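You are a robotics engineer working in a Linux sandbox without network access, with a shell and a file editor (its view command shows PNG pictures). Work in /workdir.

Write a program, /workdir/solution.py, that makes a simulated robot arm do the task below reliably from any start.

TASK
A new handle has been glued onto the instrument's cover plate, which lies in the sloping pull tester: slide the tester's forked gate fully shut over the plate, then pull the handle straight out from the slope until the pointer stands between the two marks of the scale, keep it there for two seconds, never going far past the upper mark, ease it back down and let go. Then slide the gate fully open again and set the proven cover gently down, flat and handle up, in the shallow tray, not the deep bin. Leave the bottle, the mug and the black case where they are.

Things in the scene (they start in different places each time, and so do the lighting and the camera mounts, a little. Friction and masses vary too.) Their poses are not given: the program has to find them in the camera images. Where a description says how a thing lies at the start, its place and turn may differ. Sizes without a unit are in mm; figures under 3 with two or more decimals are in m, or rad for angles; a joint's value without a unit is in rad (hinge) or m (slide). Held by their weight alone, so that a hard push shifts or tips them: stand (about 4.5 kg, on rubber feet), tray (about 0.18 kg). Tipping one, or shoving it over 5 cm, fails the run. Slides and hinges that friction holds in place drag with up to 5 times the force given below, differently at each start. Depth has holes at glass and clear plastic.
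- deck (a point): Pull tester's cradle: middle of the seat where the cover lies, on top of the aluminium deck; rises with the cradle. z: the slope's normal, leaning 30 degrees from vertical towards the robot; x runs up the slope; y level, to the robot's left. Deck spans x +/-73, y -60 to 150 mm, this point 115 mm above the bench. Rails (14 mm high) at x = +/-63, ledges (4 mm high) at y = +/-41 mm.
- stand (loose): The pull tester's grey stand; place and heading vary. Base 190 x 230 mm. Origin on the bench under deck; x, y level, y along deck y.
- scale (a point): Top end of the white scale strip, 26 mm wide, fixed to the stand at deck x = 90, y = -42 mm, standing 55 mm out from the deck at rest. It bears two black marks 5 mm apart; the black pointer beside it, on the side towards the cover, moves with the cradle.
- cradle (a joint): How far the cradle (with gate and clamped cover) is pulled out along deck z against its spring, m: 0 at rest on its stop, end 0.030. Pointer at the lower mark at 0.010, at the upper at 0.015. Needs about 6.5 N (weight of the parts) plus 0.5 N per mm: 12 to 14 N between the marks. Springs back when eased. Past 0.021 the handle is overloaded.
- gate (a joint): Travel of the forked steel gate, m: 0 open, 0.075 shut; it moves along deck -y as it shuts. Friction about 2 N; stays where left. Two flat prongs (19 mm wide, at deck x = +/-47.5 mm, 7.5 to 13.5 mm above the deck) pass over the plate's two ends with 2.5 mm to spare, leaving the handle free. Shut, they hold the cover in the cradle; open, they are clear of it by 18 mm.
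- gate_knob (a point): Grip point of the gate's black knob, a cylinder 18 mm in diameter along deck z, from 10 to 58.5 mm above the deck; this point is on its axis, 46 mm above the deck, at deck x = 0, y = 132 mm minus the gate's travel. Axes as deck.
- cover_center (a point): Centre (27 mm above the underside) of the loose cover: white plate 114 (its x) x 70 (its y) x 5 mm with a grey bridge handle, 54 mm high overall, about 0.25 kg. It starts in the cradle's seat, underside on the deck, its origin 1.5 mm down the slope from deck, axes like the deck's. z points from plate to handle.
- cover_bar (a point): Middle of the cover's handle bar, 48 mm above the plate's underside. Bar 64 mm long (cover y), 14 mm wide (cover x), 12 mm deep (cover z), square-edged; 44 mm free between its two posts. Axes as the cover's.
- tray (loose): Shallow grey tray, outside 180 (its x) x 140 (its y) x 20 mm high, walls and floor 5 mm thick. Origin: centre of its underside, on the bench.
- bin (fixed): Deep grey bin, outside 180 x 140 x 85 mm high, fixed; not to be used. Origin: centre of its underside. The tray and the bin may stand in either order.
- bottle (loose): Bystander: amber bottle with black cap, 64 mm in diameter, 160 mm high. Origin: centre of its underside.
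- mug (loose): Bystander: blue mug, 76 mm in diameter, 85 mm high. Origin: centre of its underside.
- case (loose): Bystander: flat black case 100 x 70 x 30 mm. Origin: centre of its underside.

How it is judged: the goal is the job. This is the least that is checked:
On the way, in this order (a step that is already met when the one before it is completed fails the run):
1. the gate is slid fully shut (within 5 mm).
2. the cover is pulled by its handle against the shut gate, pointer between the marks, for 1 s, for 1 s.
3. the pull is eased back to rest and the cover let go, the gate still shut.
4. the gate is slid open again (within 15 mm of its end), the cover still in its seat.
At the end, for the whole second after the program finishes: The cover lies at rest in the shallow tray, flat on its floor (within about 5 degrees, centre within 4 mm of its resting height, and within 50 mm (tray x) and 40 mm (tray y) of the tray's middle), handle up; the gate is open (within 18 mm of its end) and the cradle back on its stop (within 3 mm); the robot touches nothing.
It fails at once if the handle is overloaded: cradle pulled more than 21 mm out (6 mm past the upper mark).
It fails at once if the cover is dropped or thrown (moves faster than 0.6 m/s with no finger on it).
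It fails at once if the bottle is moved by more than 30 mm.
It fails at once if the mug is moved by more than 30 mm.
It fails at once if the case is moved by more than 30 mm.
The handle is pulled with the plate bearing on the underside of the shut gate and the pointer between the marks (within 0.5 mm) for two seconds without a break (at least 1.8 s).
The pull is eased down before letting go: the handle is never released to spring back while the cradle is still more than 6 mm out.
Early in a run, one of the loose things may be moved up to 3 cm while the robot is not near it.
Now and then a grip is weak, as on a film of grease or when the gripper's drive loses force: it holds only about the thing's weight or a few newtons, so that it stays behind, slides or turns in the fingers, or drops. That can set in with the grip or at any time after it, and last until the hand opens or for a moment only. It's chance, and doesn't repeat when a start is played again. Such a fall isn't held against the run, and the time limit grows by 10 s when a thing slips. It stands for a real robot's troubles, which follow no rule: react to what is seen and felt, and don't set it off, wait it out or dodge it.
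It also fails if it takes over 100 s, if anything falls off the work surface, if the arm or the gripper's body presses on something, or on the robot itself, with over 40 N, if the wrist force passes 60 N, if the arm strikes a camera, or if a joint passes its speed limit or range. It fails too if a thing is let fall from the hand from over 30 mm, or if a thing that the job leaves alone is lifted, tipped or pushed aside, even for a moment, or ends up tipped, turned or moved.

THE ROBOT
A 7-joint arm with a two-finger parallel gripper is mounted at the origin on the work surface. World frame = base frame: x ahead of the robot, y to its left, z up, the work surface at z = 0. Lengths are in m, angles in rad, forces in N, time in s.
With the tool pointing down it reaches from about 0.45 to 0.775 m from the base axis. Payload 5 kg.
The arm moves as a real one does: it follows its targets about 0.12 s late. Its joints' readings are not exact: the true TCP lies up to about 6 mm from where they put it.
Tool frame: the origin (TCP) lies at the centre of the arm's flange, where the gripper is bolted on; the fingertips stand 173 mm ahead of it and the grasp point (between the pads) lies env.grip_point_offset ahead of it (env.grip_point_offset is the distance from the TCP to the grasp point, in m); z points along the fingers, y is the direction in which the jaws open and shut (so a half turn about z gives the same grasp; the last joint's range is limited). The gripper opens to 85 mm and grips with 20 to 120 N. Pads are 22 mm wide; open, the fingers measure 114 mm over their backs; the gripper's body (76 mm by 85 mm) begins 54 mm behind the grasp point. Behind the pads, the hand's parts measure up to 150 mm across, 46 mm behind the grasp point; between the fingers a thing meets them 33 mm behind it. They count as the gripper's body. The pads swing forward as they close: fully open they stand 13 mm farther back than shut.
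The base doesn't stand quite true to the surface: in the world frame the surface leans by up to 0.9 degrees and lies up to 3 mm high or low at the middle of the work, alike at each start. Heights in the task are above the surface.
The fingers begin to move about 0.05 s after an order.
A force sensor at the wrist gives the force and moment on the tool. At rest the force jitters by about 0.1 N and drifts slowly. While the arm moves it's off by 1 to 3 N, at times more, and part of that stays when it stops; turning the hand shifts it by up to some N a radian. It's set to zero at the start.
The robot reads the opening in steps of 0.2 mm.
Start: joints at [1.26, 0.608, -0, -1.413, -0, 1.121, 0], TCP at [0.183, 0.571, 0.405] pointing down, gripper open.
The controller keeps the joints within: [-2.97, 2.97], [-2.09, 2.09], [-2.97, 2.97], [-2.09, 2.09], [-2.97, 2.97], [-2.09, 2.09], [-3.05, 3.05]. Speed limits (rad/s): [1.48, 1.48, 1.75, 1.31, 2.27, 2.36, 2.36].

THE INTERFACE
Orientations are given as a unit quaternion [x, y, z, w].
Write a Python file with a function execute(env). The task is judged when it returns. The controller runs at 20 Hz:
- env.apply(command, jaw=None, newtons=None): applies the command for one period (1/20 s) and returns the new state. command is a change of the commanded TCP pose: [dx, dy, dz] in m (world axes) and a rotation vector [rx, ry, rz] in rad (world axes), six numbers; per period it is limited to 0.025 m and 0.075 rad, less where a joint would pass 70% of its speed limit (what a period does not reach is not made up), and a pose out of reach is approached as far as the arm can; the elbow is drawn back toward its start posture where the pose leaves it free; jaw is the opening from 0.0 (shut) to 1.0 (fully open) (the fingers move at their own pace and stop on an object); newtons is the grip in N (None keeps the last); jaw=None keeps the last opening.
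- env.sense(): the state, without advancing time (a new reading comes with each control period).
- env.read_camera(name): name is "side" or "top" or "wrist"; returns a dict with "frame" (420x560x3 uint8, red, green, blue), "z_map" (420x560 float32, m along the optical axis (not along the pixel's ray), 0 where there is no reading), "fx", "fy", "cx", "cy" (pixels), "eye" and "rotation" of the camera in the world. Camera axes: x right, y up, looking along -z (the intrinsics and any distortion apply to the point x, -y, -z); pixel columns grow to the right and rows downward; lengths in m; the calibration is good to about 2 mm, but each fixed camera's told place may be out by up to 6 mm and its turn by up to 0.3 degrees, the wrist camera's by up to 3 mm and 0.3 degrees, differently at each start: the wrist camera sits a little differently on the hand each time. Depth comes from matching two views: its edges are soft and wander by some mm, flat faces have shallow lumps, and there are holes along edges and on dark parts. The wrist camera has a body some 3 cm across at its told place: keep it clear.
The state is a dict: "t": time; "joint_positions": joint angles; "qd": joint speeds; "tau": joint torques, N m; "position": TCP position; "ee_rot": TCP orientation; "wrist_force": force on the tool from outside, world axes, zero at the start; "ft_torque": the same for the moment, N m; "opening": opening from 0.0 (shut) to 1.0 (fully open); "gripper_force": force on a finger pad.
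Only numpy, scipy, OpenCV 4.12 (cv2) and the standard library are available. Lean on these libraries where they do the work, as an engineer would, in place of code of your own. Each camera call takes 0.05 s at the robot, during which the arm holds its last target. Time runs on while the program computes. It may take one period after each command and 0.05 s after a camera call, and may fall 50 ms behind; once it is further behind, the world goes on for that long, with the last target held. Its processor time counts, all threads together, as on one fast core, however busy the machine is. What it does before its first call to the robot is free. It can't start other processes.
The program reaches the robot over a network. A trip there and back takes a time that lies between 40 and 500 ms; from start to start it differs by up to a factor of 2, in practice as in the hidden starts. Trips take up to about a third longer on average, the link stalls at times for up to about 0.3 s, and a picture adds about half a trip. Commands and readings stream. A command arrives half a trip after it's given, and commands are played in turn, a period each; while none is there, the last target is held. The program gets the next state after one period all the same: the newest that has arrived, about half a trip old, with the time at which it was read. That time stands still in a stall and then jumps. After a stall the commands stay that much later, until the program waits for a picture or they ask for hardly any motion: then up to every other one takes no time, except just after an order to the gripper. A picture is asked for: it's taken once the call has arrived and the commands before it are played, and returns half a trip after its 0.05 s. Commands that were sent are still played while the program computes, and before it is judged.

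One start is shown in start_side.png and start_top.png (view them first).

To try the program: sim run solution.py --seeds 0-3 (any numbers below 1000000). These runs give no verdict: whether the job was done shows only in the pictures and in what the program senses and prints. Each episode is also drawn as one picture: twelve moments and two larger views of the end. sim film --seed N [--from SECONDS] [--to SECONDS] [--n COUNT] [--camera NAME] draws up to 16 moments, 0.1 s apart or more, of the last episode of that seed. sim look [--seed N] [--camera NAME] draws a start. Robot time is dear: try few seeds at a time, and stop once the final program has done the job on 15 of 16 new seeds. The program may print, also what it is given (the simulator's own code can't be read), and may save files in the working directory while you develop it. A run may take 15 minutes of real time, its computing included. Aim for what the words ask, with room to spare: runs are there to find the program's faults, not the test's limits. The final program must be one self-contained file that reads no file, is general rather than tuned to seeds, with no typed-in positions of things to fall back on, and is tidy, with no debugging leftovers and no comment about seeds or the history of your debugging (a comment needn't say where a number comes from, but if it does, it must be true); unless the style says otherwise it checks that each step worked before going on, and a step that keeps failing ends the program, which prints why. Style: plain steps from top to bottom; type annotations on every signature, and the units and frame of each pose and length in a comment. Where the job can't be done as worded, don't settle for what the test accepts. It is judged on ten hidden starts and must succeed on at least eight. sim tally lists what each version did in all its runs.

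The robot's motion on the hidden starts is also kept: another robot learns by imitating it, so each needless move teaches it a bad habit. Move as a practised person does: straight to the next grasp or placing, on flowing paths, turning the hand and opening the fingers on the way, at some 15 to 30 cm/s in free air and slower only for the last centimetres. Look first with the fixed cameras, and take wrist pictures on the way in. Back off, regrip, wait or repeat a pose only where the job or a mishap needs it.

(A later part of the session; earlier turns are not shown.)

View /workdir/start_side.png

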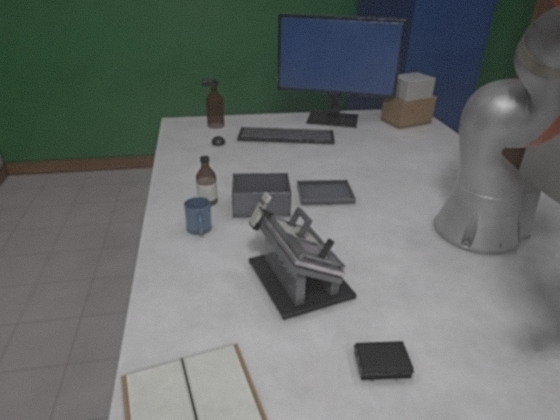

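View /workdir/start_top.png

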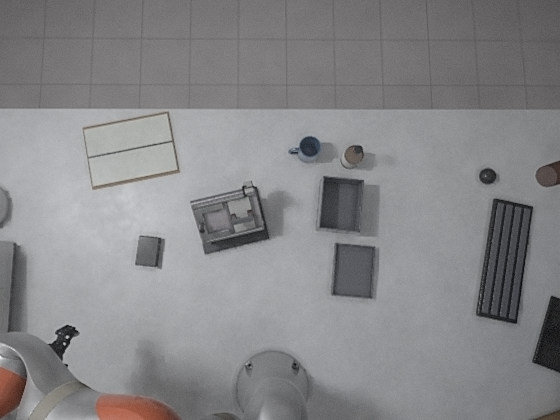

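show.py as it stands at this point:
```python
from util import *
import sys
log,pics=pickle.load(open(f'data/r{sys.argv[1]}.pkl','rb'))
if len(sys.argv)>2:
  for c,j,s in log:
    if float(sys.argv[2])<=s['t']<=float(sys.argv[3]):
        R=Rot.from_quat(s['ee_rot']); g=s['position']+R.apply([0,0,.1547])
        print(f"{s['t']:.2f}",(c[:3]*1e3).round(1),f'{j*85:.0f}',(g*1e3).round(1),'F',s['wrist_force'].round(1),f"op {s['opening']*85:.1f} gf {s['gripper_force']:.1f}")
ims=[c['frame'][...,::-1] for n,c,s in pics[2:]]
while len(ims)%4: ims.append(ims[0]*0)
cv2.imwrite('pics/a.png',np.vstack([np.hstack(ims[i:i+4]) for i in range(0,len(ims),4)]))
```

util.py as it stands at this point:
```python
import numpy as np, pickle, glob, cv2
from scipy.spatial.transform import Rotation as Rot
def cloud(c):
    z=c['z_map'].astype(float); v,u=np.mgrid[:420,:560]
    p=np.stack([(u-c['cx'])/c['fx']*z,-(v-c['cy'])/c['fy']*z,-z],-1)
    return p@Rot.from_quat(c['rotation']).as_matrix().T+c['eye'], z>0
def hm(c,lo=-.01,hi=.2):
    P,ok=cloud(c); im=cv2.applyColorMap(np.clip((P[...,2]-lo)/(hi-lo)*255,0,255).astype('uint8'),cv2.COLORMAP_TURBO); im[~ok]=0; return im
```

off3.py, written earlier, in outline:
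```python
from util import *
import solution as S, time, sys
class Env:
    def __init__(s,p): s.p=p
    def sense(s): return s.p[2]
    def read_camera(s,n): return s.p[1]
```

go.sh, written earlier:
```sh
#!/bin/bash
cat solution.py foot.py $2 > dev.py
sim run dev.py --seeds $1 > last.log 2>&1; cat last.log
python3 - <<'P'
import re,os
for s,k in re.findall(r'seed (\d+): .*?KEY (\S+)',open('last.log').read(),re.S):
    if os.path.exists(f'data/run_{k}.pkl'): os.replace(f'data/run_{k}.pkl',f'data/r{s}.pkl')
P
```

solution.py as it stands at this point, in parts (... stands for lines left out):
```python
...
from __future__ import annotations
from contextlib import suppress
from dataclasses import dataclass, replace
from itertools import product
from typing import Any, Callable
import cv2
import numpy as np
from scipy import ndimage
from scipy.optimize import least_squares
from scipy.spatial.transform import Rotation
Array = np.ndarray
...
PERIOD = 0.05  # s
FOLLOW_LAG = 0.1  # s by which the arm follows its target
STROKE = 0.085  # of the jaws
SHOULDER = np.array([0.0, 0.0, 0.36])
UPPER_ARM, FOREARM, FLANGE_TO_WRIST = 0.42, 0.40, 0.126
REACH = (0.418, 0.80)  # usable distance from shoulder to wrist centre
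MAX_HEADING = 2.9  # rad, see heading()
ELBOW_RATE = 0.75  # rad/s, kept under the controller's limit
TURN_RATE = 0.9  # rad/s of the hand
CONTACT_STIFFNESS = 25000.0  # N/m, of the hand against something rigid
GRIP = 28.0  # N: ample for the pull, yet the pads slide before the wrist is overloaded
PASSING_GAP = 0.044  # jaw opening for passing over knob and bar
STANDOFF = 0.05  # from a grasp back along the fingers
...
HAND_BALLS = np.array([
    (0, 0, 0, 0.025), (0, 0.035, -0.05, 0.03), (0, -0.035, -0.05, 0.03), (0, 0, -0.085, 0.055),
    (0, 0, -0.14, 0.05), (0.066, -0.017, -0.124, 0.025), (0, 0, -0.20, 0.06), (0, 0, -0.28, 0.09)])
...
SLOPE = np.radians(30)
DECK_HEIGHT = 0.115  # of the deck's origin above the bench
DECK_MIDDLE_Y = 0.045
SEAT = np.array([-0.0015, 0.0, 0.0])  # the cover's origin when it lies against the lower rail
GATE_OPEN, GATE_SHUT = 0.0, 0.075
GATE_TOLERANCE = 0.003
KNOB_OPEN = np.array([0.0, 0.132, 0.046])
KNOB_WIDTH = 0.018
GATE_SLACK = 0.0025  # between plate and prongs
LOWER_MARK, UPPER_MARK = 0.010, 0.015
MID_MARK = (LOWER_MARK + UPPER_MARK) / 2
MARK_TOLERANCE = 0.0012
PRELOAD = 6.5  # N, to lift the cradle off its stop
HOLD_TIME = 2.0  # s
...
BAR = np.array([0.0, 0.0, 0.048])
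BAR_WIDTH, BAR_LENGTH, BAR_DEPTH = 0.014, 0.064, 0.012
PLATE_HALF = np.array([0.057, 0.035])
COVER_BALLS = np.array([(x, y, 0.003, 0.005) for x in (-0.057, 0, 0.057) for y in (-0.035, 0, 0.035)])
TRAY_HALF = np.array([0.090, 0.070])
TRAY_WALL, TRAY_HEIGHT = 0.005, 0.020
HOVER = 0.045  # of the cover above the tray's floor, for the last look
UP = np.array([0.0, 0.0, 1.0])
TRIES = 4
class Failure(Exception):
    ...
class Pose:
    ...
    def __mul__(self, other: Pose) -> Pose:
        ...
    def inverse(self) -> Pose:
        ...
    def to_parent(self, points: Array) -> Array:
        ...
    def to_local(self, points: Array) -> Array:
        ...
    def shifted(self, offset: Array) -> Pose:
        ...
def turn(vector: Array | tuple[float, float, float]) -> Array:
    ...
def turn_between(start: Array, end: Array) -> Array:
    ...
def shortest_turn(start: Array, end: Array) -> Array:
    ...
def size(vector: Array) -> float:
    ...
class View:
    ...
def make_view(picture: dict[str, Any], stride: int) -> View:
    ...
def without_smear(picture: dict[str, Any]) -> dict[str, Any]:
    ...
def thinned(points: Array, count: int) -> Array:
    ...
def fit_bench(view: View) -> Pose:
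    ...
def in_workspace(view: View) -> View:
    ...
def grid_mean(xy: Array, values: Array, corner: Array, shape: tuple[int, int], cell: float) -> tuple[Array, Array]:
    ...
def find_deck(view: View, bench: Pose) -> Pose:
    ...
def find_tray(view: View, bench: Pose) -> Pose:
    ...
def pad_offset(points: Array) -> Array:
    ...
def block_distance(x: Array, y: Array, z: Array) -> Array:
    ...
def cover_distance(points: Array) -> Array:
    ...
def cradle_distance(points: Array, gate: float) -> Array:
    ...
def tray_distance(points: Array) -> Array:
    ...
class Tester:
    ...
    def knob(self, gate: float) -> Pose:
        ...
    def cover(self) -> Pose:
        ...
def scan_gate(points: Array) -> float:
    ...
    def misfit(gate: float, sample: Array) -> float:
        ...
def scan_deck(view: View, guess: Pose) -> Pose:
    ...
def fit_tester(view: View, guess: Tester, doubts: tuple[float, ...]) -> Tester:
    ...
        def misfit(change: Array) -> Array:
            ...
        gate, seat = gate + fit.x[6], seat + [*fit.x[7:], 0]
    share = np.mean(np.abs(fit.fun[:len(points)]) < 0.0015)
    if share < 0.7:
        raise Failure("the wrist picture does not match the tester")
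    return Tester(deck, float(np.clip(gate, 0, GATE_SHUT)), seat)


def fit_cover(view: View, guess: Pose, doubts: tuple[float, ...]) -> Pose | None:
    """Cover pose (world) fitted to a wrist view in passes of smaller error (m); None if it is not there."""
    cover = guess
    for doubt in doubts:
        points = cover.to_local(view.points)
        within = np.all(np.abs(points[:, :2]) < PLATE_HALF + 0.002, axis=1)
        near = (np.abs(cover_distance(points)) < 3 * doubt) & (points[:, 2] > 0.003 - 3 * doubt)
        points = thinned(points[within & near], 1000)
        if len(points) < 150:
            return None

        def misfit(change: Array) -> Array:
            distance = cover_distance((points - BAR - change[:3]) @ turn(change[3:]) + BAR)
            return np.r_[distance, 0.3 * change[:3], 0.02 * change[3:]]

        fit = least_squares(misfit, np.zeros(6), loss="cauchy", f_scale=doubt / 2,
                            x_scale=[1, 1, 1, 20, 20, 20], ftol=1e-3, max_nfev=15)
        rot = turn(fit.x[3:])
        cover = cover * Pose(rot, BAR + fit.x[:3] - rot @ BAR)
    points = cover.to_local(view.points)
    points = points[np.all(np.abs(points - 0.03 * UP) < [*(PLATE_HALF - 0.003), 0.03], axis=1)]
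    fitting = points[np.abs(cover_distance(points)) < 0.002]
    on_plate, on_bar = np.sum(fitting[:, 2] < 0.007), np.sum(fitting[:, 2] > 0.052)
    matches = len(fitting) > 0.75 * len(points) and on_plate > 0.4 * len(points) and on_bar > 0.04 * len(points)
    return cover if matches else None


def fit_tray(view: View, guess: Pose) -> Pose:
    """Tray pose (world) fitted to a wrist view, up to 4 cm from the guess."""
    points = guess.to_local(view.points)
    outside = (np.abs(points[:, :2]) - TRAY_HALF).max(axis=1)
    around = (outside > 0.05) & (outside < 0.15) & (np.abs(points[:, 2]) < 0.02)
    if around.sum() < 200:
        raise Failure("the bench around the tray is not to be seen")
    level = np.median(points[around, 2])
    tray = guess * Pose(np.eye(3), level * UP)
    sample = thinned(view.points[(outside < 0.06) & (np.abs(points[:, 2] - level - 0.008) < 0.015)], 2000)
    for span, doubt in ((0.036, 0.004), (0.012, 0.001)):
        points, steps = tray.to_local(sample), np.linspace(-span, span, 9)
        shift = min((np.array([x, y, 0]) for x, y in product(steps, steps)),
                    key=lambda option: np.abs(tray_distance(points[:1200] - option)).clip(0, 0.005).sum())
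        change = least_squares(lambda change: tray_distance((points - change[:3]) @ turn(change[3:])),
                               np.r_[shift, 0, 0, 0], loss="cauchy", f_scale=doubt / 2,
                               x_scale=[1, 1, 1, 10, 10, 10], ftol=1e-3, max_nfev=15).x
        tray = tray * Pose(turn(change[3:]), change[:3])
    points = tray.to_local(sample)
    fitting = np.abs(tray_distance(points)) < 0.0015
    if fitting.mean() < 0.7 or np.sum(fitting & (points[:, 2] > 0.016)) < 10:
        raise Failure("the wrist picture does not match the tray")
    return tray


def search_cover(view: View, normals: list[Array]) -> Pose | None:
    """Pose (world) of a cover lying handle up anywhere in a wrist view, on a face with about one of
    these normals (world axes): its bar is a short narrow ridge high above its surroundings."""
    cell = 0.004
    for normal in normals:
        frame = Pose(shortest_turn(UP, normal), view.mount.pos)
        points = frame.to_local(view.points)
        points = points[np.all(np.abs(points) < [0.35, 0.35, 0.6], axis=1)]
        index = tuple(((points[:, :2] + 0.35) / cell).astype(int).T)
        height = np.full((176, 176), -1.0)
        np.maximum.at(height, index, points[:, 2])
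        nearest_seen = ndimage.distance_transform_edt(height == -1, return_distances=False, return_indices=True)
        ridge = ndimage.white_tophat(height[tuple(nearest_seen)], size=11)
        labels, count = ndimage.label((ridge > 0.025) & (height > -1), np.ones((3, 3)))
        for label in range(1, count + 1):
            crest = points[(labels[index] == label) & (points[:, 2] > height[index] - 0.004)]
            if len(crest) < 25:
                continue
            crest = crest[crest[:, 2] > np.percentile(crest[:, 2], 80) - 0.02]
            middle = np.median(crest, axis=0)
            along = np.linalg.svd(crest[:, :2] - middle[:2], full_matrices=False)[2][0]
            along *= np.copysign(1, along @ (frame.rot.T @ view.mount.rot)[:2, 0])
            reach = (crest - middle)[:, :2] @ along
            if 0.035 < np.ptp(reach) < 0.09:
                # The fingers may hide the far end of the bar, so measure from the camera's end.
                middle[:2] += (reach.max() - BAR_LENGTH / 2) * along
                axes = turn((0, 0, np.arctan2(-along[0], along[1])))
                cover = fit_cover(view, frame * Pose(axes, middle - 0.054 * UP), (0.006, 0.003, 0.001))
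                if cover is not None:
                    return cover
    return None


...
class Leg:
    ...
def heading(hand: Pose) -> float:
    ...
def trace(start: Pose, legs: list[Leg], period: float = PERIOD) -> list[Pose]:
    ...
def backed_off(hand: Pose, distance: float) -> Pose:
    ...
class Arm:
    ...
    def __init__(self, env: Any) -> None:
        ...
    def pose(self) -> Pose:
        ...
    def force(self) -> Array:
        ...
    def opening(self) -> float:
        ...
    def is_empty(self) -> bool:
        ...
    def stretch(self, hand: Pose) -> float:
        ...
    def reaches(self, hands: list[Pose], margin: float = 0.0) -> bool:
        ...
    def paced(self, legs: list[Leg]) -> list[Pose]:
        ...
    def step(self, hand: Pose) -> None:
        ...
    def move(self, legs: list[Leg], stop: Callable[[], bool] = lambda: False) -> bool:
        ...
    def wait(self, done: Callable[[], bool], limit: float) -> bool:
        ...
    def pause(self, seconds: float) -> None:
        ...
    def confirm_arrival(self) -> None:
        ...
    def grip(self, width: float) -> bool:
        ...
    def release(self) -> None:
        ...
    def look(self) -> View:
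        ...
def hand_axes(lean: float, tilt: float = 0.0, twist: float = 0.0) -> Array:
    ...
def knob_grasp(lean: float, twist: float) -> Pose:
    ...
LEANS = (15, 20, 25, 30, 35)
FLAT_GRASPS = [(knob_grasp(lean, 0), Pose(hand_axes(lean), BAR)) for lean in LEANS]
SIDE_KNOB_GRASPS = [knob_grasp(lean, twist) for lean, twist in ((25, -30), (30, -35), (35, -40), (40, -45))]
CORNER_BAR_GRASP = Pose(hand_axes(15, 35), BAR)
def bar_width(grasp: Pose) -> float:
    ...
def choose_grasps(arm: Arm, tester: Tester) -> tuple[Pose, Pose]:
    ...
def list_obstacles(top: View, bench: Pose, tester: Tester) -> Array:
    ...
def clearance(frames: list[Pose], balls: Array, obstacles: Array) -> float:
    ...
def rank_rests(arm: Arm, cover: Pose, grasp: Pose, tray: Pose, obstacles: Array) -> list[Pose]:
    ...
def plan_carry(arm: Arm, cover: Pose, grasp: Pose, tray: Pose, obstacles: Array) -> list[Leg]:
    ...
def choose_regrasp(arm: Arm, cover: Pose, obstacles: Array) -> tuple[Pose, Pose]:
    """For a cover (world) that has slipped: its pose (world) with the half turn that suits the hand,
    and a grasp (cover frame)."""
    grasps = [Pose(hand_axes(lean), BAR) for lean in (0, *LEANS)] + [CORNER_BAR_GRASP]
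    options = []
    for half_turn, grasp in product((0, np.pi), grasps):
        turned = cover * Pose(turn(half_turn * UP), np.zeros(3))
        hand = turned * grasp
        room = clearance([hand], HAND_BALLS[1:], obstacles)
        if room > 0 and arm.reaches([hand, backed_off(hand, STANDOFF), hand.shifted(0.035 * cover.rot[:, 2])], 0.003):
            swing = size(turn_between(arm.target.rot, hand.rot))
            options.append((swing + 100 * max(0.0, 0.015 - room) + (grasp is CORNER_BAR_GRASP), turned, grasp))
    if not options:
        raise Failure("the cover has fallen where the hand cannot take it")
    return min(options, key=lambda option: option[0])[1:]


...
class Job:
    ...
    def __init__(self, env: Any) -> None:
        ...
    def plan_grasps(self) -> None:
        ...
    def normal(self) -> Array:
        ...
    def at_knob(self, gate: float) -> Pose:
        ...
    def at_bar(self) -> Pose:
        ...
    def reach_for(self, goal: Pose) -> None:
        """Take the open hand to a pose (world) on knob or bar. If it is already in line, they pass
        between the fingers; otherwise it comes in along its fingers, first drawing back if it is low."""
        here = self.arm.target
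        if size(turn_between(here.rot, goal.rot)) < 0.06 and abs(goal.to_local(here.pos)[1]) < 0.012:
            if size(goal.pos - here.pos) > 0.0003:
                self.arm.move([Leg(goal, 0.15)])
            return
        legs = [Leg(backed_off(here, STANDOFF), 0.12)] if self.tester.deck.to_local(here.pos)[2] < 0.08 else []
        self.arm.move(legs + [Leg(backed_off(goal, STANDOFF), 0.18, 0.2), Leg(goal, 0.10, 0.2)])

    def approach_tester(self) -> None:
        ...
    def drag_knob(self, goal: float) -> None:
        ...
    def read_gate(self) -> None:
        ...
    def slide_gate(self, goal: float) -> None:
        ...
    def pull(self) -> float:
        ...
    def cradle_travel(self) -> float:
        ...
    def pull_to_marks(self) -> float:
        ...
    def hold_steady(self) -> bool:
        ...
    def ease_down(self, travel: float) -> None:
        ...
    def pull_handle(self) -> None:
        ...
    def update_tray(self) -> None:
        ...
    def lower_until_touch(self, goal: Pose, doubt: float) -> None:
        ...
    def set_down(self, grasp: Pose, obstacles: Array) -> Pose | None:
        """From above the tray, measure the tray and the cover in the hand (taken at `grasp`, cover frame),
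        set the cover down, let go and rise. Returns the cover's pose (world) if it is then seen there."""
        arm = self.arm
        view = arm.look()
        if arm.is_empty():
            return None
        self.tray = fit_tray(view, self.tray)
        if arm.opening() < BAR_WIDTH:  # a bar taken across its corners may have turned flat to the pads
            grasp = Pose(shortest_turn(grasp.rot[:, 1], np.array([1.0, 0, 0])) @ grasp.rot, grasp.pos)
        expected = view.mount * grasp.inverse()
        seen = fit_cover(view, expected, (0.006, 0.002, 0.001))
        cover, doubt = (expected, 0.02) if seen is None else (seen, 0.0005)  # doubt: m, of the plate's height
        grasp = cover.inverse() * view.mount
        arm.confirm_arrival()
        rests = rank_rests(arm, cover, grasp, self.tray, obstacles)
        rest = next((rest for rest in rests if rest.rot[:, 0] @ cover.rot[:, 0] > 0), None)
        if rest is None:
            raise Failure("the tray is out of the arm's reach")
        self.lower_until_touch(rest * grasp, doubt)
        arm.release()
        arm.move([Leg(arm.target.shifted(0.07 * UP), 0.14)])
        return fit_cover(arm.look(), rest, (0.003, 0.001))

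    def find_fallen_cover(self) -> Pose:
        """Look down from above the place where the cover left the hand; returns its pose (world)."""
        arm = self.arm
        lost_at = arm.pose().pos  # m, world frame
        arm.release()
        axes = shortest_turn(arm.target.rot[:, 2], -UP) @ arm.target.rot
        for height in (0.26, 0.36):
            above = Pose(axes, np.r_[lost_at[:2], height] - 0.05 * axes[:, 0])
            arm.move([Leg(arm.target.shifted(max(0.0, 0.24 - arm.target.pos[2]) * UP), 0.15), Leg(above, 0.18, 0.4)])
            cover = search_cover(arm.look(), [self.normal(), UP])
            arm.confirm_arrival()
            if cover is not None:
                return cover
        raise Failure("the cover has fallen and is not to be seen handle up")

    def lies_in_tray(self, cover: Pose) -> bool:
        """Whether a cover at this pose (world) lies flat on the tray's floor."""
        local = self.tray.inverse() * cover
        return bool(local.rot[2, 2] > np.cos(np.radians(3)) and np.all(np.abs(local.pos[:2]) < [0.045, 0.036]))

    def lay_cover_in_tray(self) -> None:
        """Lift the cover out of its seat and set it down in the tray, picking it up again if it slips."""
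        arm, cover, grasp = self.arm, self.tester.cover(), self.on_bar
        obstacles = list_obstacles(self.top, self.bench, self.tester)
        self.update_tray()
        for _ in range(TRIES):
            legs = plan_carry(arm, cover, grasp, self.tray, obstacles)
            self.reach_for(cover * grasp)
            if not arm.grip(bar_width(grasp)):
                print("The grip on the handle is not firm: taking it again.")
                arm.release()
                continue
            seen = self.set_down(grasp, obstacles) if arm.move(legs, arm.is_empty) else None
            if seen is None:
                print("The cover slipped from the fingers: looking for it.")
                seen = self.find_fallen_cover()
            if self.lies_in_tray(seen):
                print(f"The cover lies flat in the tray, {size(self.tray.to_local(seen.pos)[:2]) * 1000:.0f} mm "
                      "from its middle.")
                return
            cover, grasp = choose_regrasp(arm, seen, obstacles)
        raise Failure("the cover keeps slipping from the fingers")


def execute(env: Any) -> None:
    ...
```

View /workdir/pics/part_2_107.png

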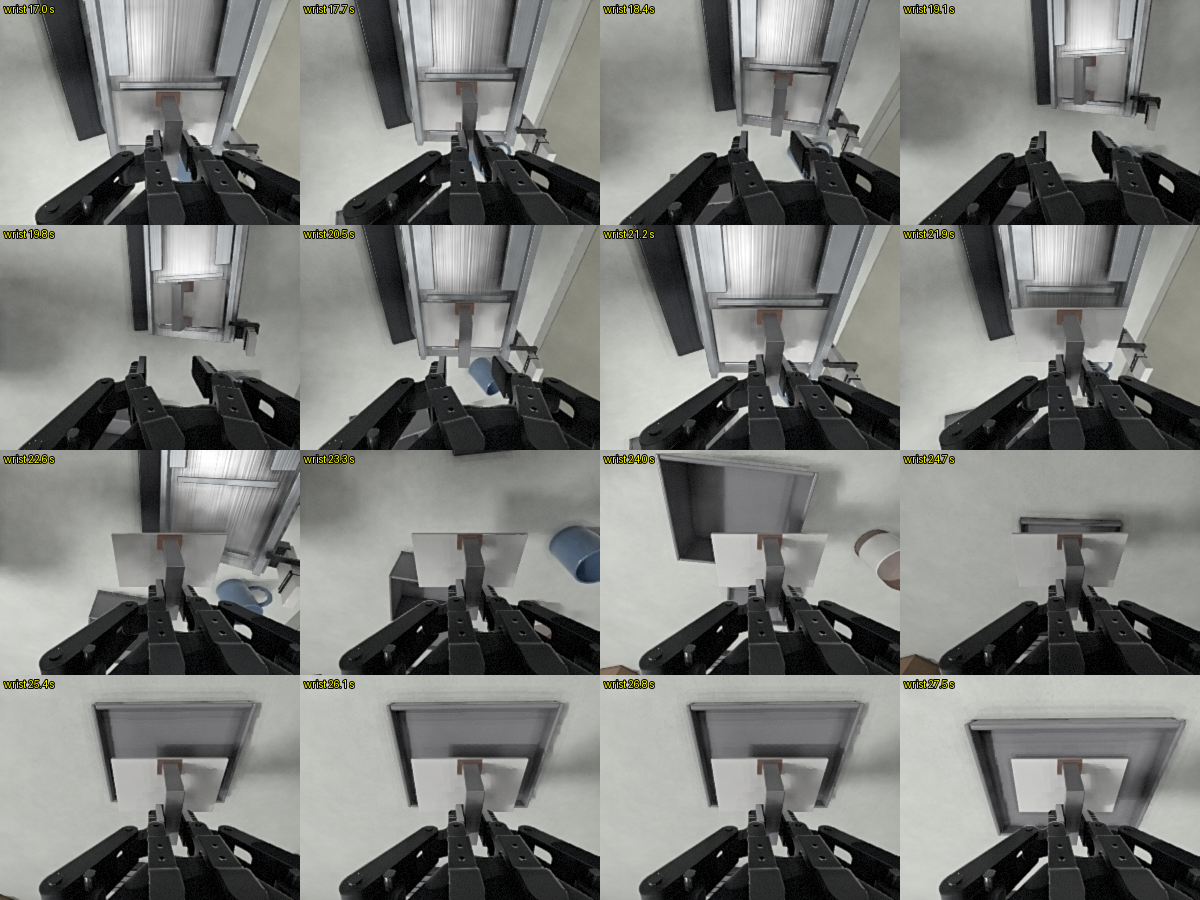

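```bash
cd /workdir; python3 - <<'E'
s=open('solution.py').read()
def rep(a,b):
    global s
    assert s.count(a)==1,a
    s=s.replace(a,b)
rep('''    grasps = [Pose(hand_axes(lean), BAR) for lean in (0, *LEANS)] + [CORNER_BAR_GRASP]
''','''    leans = (0, *LEANS) if cover.rot[2, 2] > 0.97 else LEANS  # only a level cover may be taken square on
    grasps = [Pose(hand_axes(lean), BAR) for lean in leans] + [CORNER_BAR_GRASP]
''')
rep("if self.tester.deck.to_local(here.pos)[2] < 0.08 else []","if here.pos[2] < goal.pos[2] + 0.03 else []")
a=s.index("    def find_fallen_cover"); b=s.index("    def lies_in_tray")
s=s[:a]+'''    def find_fallen_cover(self) -> Pose:
        """Look for the cover from where the hand lost it, then from higher up; returns its pose (world)."""
        arm = self.arm
        lost_at = arm.pose().pos  # m, world frame
        arm.release()
        axes = shortest_turn(arm.target.rot[:, 2], -UP) @ arm.target.rot
        for height in (None, 0.27, 0.36):  # m, of the hand above the bench
            if height is not None:
                risen = arm.target.shifted(max(0.0, 0.24 - arm.target.pos[2]) * UP)
                above = Pose(axes, np.r_[lost_at[:2], height] - 0.05 * axes[:, 0])
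                arm.move([Leg(risen, 0.15), Leg(above, 0.18, 0.4)])
            cover = search_cover(arm.look(), [self.normal(), UP])
            arm.confirm_arrival()
            if cover is not None:
                return cover
        raise Failure("the cover has fallen and is not to be seen handle up")

'''+s[b:]
rep('''            if not arm.grip(bar_width(grasp)):
''','''            gripped = arm.grip(bar_width(grasp))
            if not gripped and not arm.is_empty():
''')
rep("if arm.move(legs, arm.is_empty) else None","if gripped and arm.move(legs, arm.is_empty) else None")
open('solution.py','w').write(s)
E
sed 's/PLAN_HERE/{4:(9,17,17)}/' inj.py > i1.py; ./go.sh 107 i1.py; sed 's/PLAN_HERE/{2:(45,49,21),5:(9,17,22)}/' inj.py > i1.py; ./go.sh 22 i1.py;  sed 's/PLAN_HERE/{4:(44,48,20)}/' inj.py > i1.py; ./go.sh 20 i1.py
```

```text
seed 107: ran (24.67 s, 0.12 s of it while the program computed)
  peaks (forces smoothed over 0.04 s; joint_speed as a share of its limit): {'wrist_N': 45.31, 'joint_speed': 0.48}
  printed:
      6.0 The gate is at its end, 75.0 mm.
     12.6 The handle held for 2 s with the pointer at 12.2 mm.
     15.4 The gate is at its end, 0.0 mm.
     23.3 The cover lies flat in the tray, 0 mm from its middle.
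     23.3 Done.
    KEY 0.43558_-0.02412
seed 107 drawn, picture: /workdir/pics/film_58_107.png
1 run
seed 22: ran (38.66 s, 0.27 s of it while the program computed)
  peaks (forces smoothed over 0.04 s; joint_speed as a share of its limit): {'wrist_N': 22.46, 'joint_speed': 0.59}
  printed:
      5.9 The gate is at its end, 75.0 mm.
     13.7 The handle slipped in the fingers: taking it again.
     17.6 The handle slipped in the fingers: taking it again.
     23.5 The handle held for 2 s with the pointer at 12.0 mm.
     26.9 The gate stands at 45 mm: taking the knob again.
     29.1 The gate is at its end, 0.2 mm.
     37.3 The cover lies flat in the tray, 1 mm from its middle.
     37.3 Done.
    KEY 0.43649_-0.02054
seed 22 drawn, picture: /workdir/pics/film_59_22.png
1 run
seed 20: ran (20.87 s, 0.19 s of it while the program computed)
  peaks (forces smoothed over 0.04 s; joint_speed as a share of its limit): {'wrist_N': 12.26, 'joint_speed': 0.48}
  printed:
      5.8 The gate is at its end, 75.0 mm.
     12.1 The handle held for 2 s with the pointer at 12.2 mm.
     14.9 The gate is at its end, 0.2 mm.
     19.0 The cover slipped from the fingers: looking for it.
     19.5 Stopped: the cover has fallen where the hand cannot take it.
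    KEY 0.46452_0.00849
seed 20 drawn, picture: /workdir/pics/film_60_20.png
1 run
```

```bash
cd /workdir; python3 show.py 22 13.6 17.7 | awk 'NR%3==0'; echo; python3 - <<'E'
from util import *
log,pics=pickle.load(open('data/r107.pkl','rb'))
F=np.array([np.linalg.norm(s['wrist_force']) for _,_,s in log]); i=F.argmax()
for c,j,s in log[i-10:i+8]: print(round(s['t'],2),(c[:3]*1e3).round(1),round(j*85),s['wrist_force'].round(1),round(s['opening']*85,1))
E
```

View /workdir/pics/film_60_20.png

```text
13.74 [ 0.6  0.1 -1.1] 44 [456.8   1.4 156.8] F [-0.3  0.1  0.3] op 30.8 gf 0.0
14.08 [-0.3  0.  -0. ] 44 [458.1   1.5 154.6] F [-0.3 -0.1  0. ] op 44.1 gf 0.0
14.22 [0. 0. 0.] 0 [458.    1.6 154.5] F [-0.5 -0.2  0.3] op 44.1 gf 0.0
14.38 [0. 0. 0.] 0 [457.6   1.6 154.5] F [-0.4 -0.3  0.1] op 28.3 gf 0.0
14.52 [-0.  -0.   0.1] 0 [457.8   1.7 154.5] F [ 2.5 -0.   1. ] op 16.3 gf 27.2
14.68 [-0.3 -0.   0.5] 0 [457.8   1.7 154.6] F [ 2.4 -0.1  0.8] op 16.3 gf 27.2
14.83 [-0.5 -0.   0.8] 0 [457.3   1.6 155. ] F [ 1.4 -0.1 -1.4] op 17.0 gf 14.1
14.97 [-0.5 -0.1  0.9] 0 [456.5   1.5 156.4] F [ 2.6 -0.2 -1.8] op 17.0 gf 13.8
15.12 [-0.5 -0.1  0.9] 0 [455.9   1.6 158.9] F [10.9  0.5 -2.2] op 17.0 gf 13.7
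15.27 [-0.4 -0.   0.7] 0 [454.6   1.5 161.6] F [13.1  0.5 -2.3] op 17.0 gf 13.8
15.41 [-0.2 -0.   0.4] 0 [453.3   1.4 164.1] F [14.8  0.4 -1.9] op 17.0 gf 13.9
15.57 [-0. -0.  0.] 0 [452.2   1.3 166.4] F [16.4  0.8 -2.6] op 17.0 gf 13.8
15.93 [-0.2 -0.   0.3] 0 [451.5   1.3 167.7] F [17.5  0.9 -2.6] op 17.0 gf 13.8
16.07 [-0.5 -0.   0.8] 0 [451.5   1.3 167.8] F [17.9  1.  -2.8] op 17.0 gf 13.8
16.23 [0. 0. 0.] 0 [450.5   1.2 169.5] F [17.7  0.6 -2.7] op 17.0 gf 13.5
16.55 [ 0.2  0.  -0.3] 0 [449.7   1.1 170.8] F [16.6  0.9 -2.4] op 17.0 gf 13.0
16.70 [ 0.4  0.  -0.7] 0 [449.8   1.1 170.6] F [16.4  1.1 -1.9] op 17.0 gf 13.0
16.87 [ 0.6  0.1 -0.9] 0 [450.6   1.1 169.2] F [15.9  0.4 -1.1] op 17.0 gf 13.0
17.01 [ 0.5  0.  -0.8] 0 [451.9   1.2 166.9] F [15.  -0.1  0. ] op 17.0 gf 12.9
17.12 [ 0.2  0.  -0.4] 0 [452.9   1.3 165. ] F [14.   0.6  0.5] op 17.0 gf 12.9
17.32 [0. 0. 0.] 0 [453.7   1.3 162.1] F [3.8 0.1 1.2] op 17.0 gf 13.6
17.47 [0. 0. 0.] 44 [453.8   1.3 161.3] F [ 2.2 -0.   1.5] op 17.0 gf 13.6
17.61 [0. 0. 0.] 44 [453.7   1.3 161.1] F [-0.1 -0.2  0.4] op 28.9 gf 0.0

21.83 [ 0.8  1.2 -3.7] 0 [ 0.1  0.1 -1.2] 12.3
21.89 [ 0.4  0.6 -2.1] 0 [-0.7 -0.2 -2. ] 12.3
21.94 [ 0.   0.  -0.6] 0 [ 0.   0.7 -3.3] 12.3
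21.98 [ 0.   0.  -0.5] 0 [ 0.2 -0.4 -4.4] 12.3
22.04 [ 0.   0.  -0.4] 0 [-0.1  0.3 -3.4] 12.3
22.09 [ 0.   0.  -0.3] 0 [ 0.4  0.2 -4.1] 12.3
22.13 [ 0.   0.  -0.1] 0 [ 0.7  0.4 -3.1] 12.3
22.18 [ 0.   0.  -0.2] 0 [-4.6  3.8 25.9] 12.3
22.24 [0. 0. 0.] 44 [-6.   5.2 36.8] 12.3
22.28 [0. 0. 0.] 44 [-6.7  5.8 41.2] 12.3
22.34 [0. 0. 0.] 44 [-7.5  6.1 45.2] 12.3
22.39 [0. 0. 0.] 44 [ 1.8 -1.2  2. ] 14.7
22.43 [0. 0. 0.] 44 [ 0.4  0.9 -0.3] 20.6
22.49 [0. 0. 0.] 44 [0.6 0.1 0.2] 29.2
22.53 [0.  0.  1.5] 44 [0.8 0.2 0.2] 35.5
22.58 [0.  0.  4.5] 44 [0.5 0.3 0.3] 42.7
22.62 [0. 0. 7.] 44 [0.6 0.3 0.3] 43.9
22.68 [0.  0.  8.9] 44 [0.7 0.1 0.1] 44.1
```

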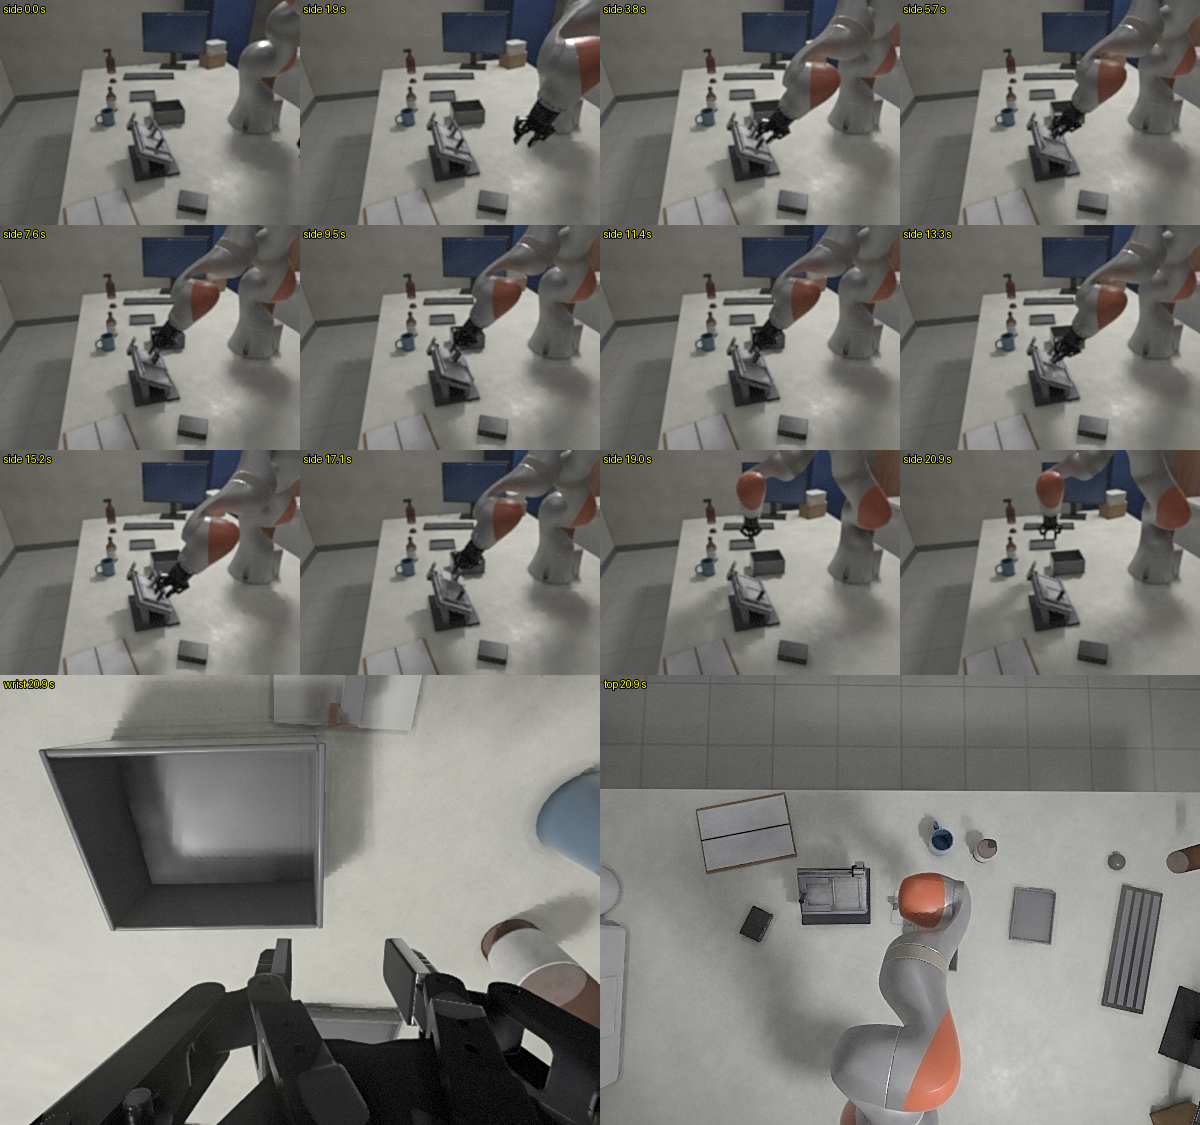

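```bash
cd /workdir; OPENBLAS_NUM_THREADS=1 python3 - <<'E'
from off3 import *
arm,views,top,b=load(107); v=views[-2]; g=S.Pose(S.hand_axes(15),S.BAR); e=v.mount*g.inverse()
for ds in((.006,.002,.001),(.012,.004,.001,.001)):
    c=S.fit_cover(v,e,ds); print(c and ((e.to_local(c.pos)*1e3).round(1),np.degrees(S.turn_between(e.rot,c.rot)@e.rot).round(1)))
Q=e.to_local(v.points); k=(abs(Q[:,0])<.055)&(abs(Q[:,1])<.03); print(np.histogram(Q[k,2]*1e3,np.arange(-50,60,5)))
arm,views,top,b=load(20); d=S.find_deck(top,b); T=S.fit_tester(views[0],S.Tester(S.scan_deck(views[0],d),0,S.SEAT),(.008,.004,.001)); c=S.search_cover(views[-1],[d.rot[:,2],S.UP]); print(c.pos,c.rot.round(2))
ob=S.list_obstacles(top,b,T); arm.target=views[-1].mount
for ht in(0,np.pi):
  for l in(0,15,25):
    h=c*S.Pose(S.turn(ht*S.UP),np.zeros(3))*S.Pose(S.hand_axes(l),S.BAR); print(ht,l,[round(S.clearance([h],S.HAND_BALLS[i:i+1],ob),3) for i in range(8)],arm.reaches([h]))
print(ob[np.argsort(np.hypot(*(ob-c.pos)[:,:2].T))[:12]].round(3))
E
```

```text
None
(array([  0.9,   0.1, -22.8]), array([-0.2, -0.2,  1.6]))
(array([   0,    0,    0,    0,    0,    0, 2557,    0,    0,    0,    0,
          0,    0,    0,    0,    6,  348,    0,    0,    0,    0]), array([-50, -45, -40, -35, -30, -25, -20, -15, -10,  -5,   0,   5,  10,
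        15,  20,  25,  30,  35,  40,  45,  50,  55]))
[ 0.75061516 -0.28126383 -0.00351381] [[ 0.43  0.9  -0.01]
 [-0.9   0.43 -0.  ]
 [ 0.    0.01  1.  ]]
0 0 [-0.021, -0.022, -0.013, -0.046, -0.035, 0.012, 0.012, 0.062] False
0 15 [-0.021, -0.025, -0.007, -0.051, -0.04, 0.04, 0.01, 0.06] False
0 25 [-0.021, -0.025, -0.006, -0.052, -0.024, 0.045, 0.015, 0.064] False
3.141592653589793 0 [-0.021, -0.013, -0.022, -0.046, -0.035, -0.015, 0.012, 0.062] False
3.141592653589793 15 [-0.021, -0.016, -0.025, -0.049, -0.037, 0.004, 0.007, 0.052] True
3.141592653589793 25 [-0.021, -0.024, -0.025, -0.045, -0.045, 0.02, -0.005, 0.045] True
[[ 0.748 -0.285  0.061]
 [ 0.759 -0.279  0.173]
 [ 0.736 -0.279  0.162]
 [ 0.736 -0.289  0.147]
 [ 0.765 -0.273  0.171]
 [ 0.757 -0.265  0.164]
 [ 0.729 -0.284  0.164]
 [ 0.734 -0.267  0.171]
 [ 0.731 -0.292  0.059]
 [ 0.774 -0.284  0.164]
 [ 0.756 -0.306  0.171]
 [ 0.735 -0.303  0.164]]
```

```bash
cd /workdir; python3 - <<'E'
s=open('solution.py').read()
def rep(a,b):
    global s
    assert s.count(a)==1,a
    s=s.replace(a,b)
a=s.index("    points = cover.to_local(view.points)\n    points = points[np.all(np.abs(points - 0.03"); b=s.index("def fit_tray")
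s=s[:a]+"    return cover if shows_cover(cover.to_local(view.points)) else None\n\n\n"+s[b:]
rep("def fit_cover(",'''def shows_cover(points: Array) -> bool:
    """Whether points (m, cover frame) show a plate that ends where it should, with a bar above it."""
    outside = (np.abs(points[:, :2]) - PLATE_HALF).max(axis=1)
    over = points[(outside < -0.003) & (np.abs(points[:, 2] - 0.03) < 0.03)]
    fitting = over[np.abs(cover_distance(over)) < 0.002]
    plate, bar = fitting[fitting[:, 2] < 0.007], fitting[fitting[:, 2] > 0.052]
    level_beyond = np.abs(points[(outside > 0.011) & (outside < 0.022), 2] - 0.005) < 0.002
    return bool(len(fitting) > 0.75 * len(over) and len(plate) > 0.4 * len(over) and len(bar) > 0.04 * len(over)
                and level_beyond.sum() <= 0.5 * len(level_beyond))


def fit_cover(''')
rep("0.035 < np.ptp(reach) < 0.09","0.05 < np.ptp(reach) < 0.09")
rep("fit_cover(view, expected, (0.006, 0.002, 0.001))","fit_cover(view, expected, (0.011, 0.004, 0.001))")
rep("(expected, 0.02) if","(expected, 0.028) if")
open('solution.py','w').write(s)
E
OPENBLAS_NUM_THREADS=1 python3 - <<'E'
from off3 import *
for f in sorted(glob.glob('data/r[0-9]*.pkl')):
    seed=f[6:-4]; arm,views,top,b=load(seed); d=S.find_deck(top,b); out=[]
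    for v in views:
        c=S.search_cover(v,[d.rot[:,2],S.UP]); out.append('-' if c is None else 'seat' if S.size(c.pos-d.pos)<.04 else str((c.pos*1e3).round().astype(int)).replace(' ',','))
    v=views[-2]; res=[]
    for g in [S.Pose(S.hand_axes(l),S.BAR) for l in (15,30)]+[S.CORNER_BAR_GRASP]:
        e=v.mount*g.inverse(); c=S.fit_cover(v,e,(.011,.004,.001)); res.append(c and (c.to_local(v.mount.pos)*1e3).round(1).tolist())
    print(seed,*out,'\n     hand',res)
E
```

```text
0 - - - - seat [,590,-250,,,51] [,605,-291,,,,5] 
     hand [[-1.9, -0.0, 48.2], [-1.7, -0.0, 48.2], [-1.8, -0.0, 48.2]]
1 - - seat seat seat seat seat [577,-58,,44] [607,-75,,,4] 
     hand [[0.4, 0.1, 48.2], [0.4, 0.1, 48.2], [0.4, 0.1, 48.2]]
10 - - - - seat [,414,-196,,,59] [,423,-199,,,,3] 
     hand [[-1.0, 0.1, 48.1], [-1.1, 0.1, 48.1], [-1.0, 0.1, 48.1]]
107 - - - - - - [,478,-487,,,34] [,487,-476,,,,4] 
     hand [[-0.7, -0.3, 70.8], [-0.7, -0.3, 70.8], [-0.7, -0.3, 70.8]]
11 - - - - seat [,601,-184,,,50] [,631,-158,,,,4] 
     hand [[-1.2, -0.0, 48.2], [-1.3, -0.0, 48.2], [-1.3, -0.0, 48.2]]
12 seat - - - seat [,614,-138,,,49] [,620,-133,,,,5] 
     hand [[-1.1, -0.0, 48.1], [-1.5, -0.0, 48.1], [-1.4, -0.0, 48.1]]
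17 - - - - - - [,484,-102,,,,3] [,508,-222,,,52] [,520,-229,,,,8] 
     hand [[-0.5, 0.6, 48.9], [-0.4, 0.6, 48.9], [-0.5, 0.6, 48.9]]
19 - - - - - - - - 
     hand [None, None, None]
20 - - - - - - - 
     hand [None, None, None]
22 - - - seat seat - - - - seat seat - - - [,402,-238,,,55] [,416,-229,,,,2] 
     hand [[0.3, 0.5, 47.9], [0.3, 0.5, 47.9], [0.3, 0.5, 47.9]]
25 - - seat seat seat seat [,392,-478,,,46] [,402,-475,,,,3] 
     hand [[0.5, 0.1, 48.1], [0.3, 0.1, 48.1], [0.2, 0.1, 48.1]]
3 - - - - seat [,468,-457,,,63] [,501,-461,,,,6] 
     hand [[-0.8, -0.1, 48.1], [-0.8, -0.1, 48.1], [-0.8, -0.1, 48.1]]
4 - - - - - - - - - - - seat [,499,-238,,,44] [,510,-238,,,,3] 
     hand [[-1.6, 0.4, 47.9], [-1.6, 0.6, 47.9], [-1.5, 0.6, 47.9]]
```

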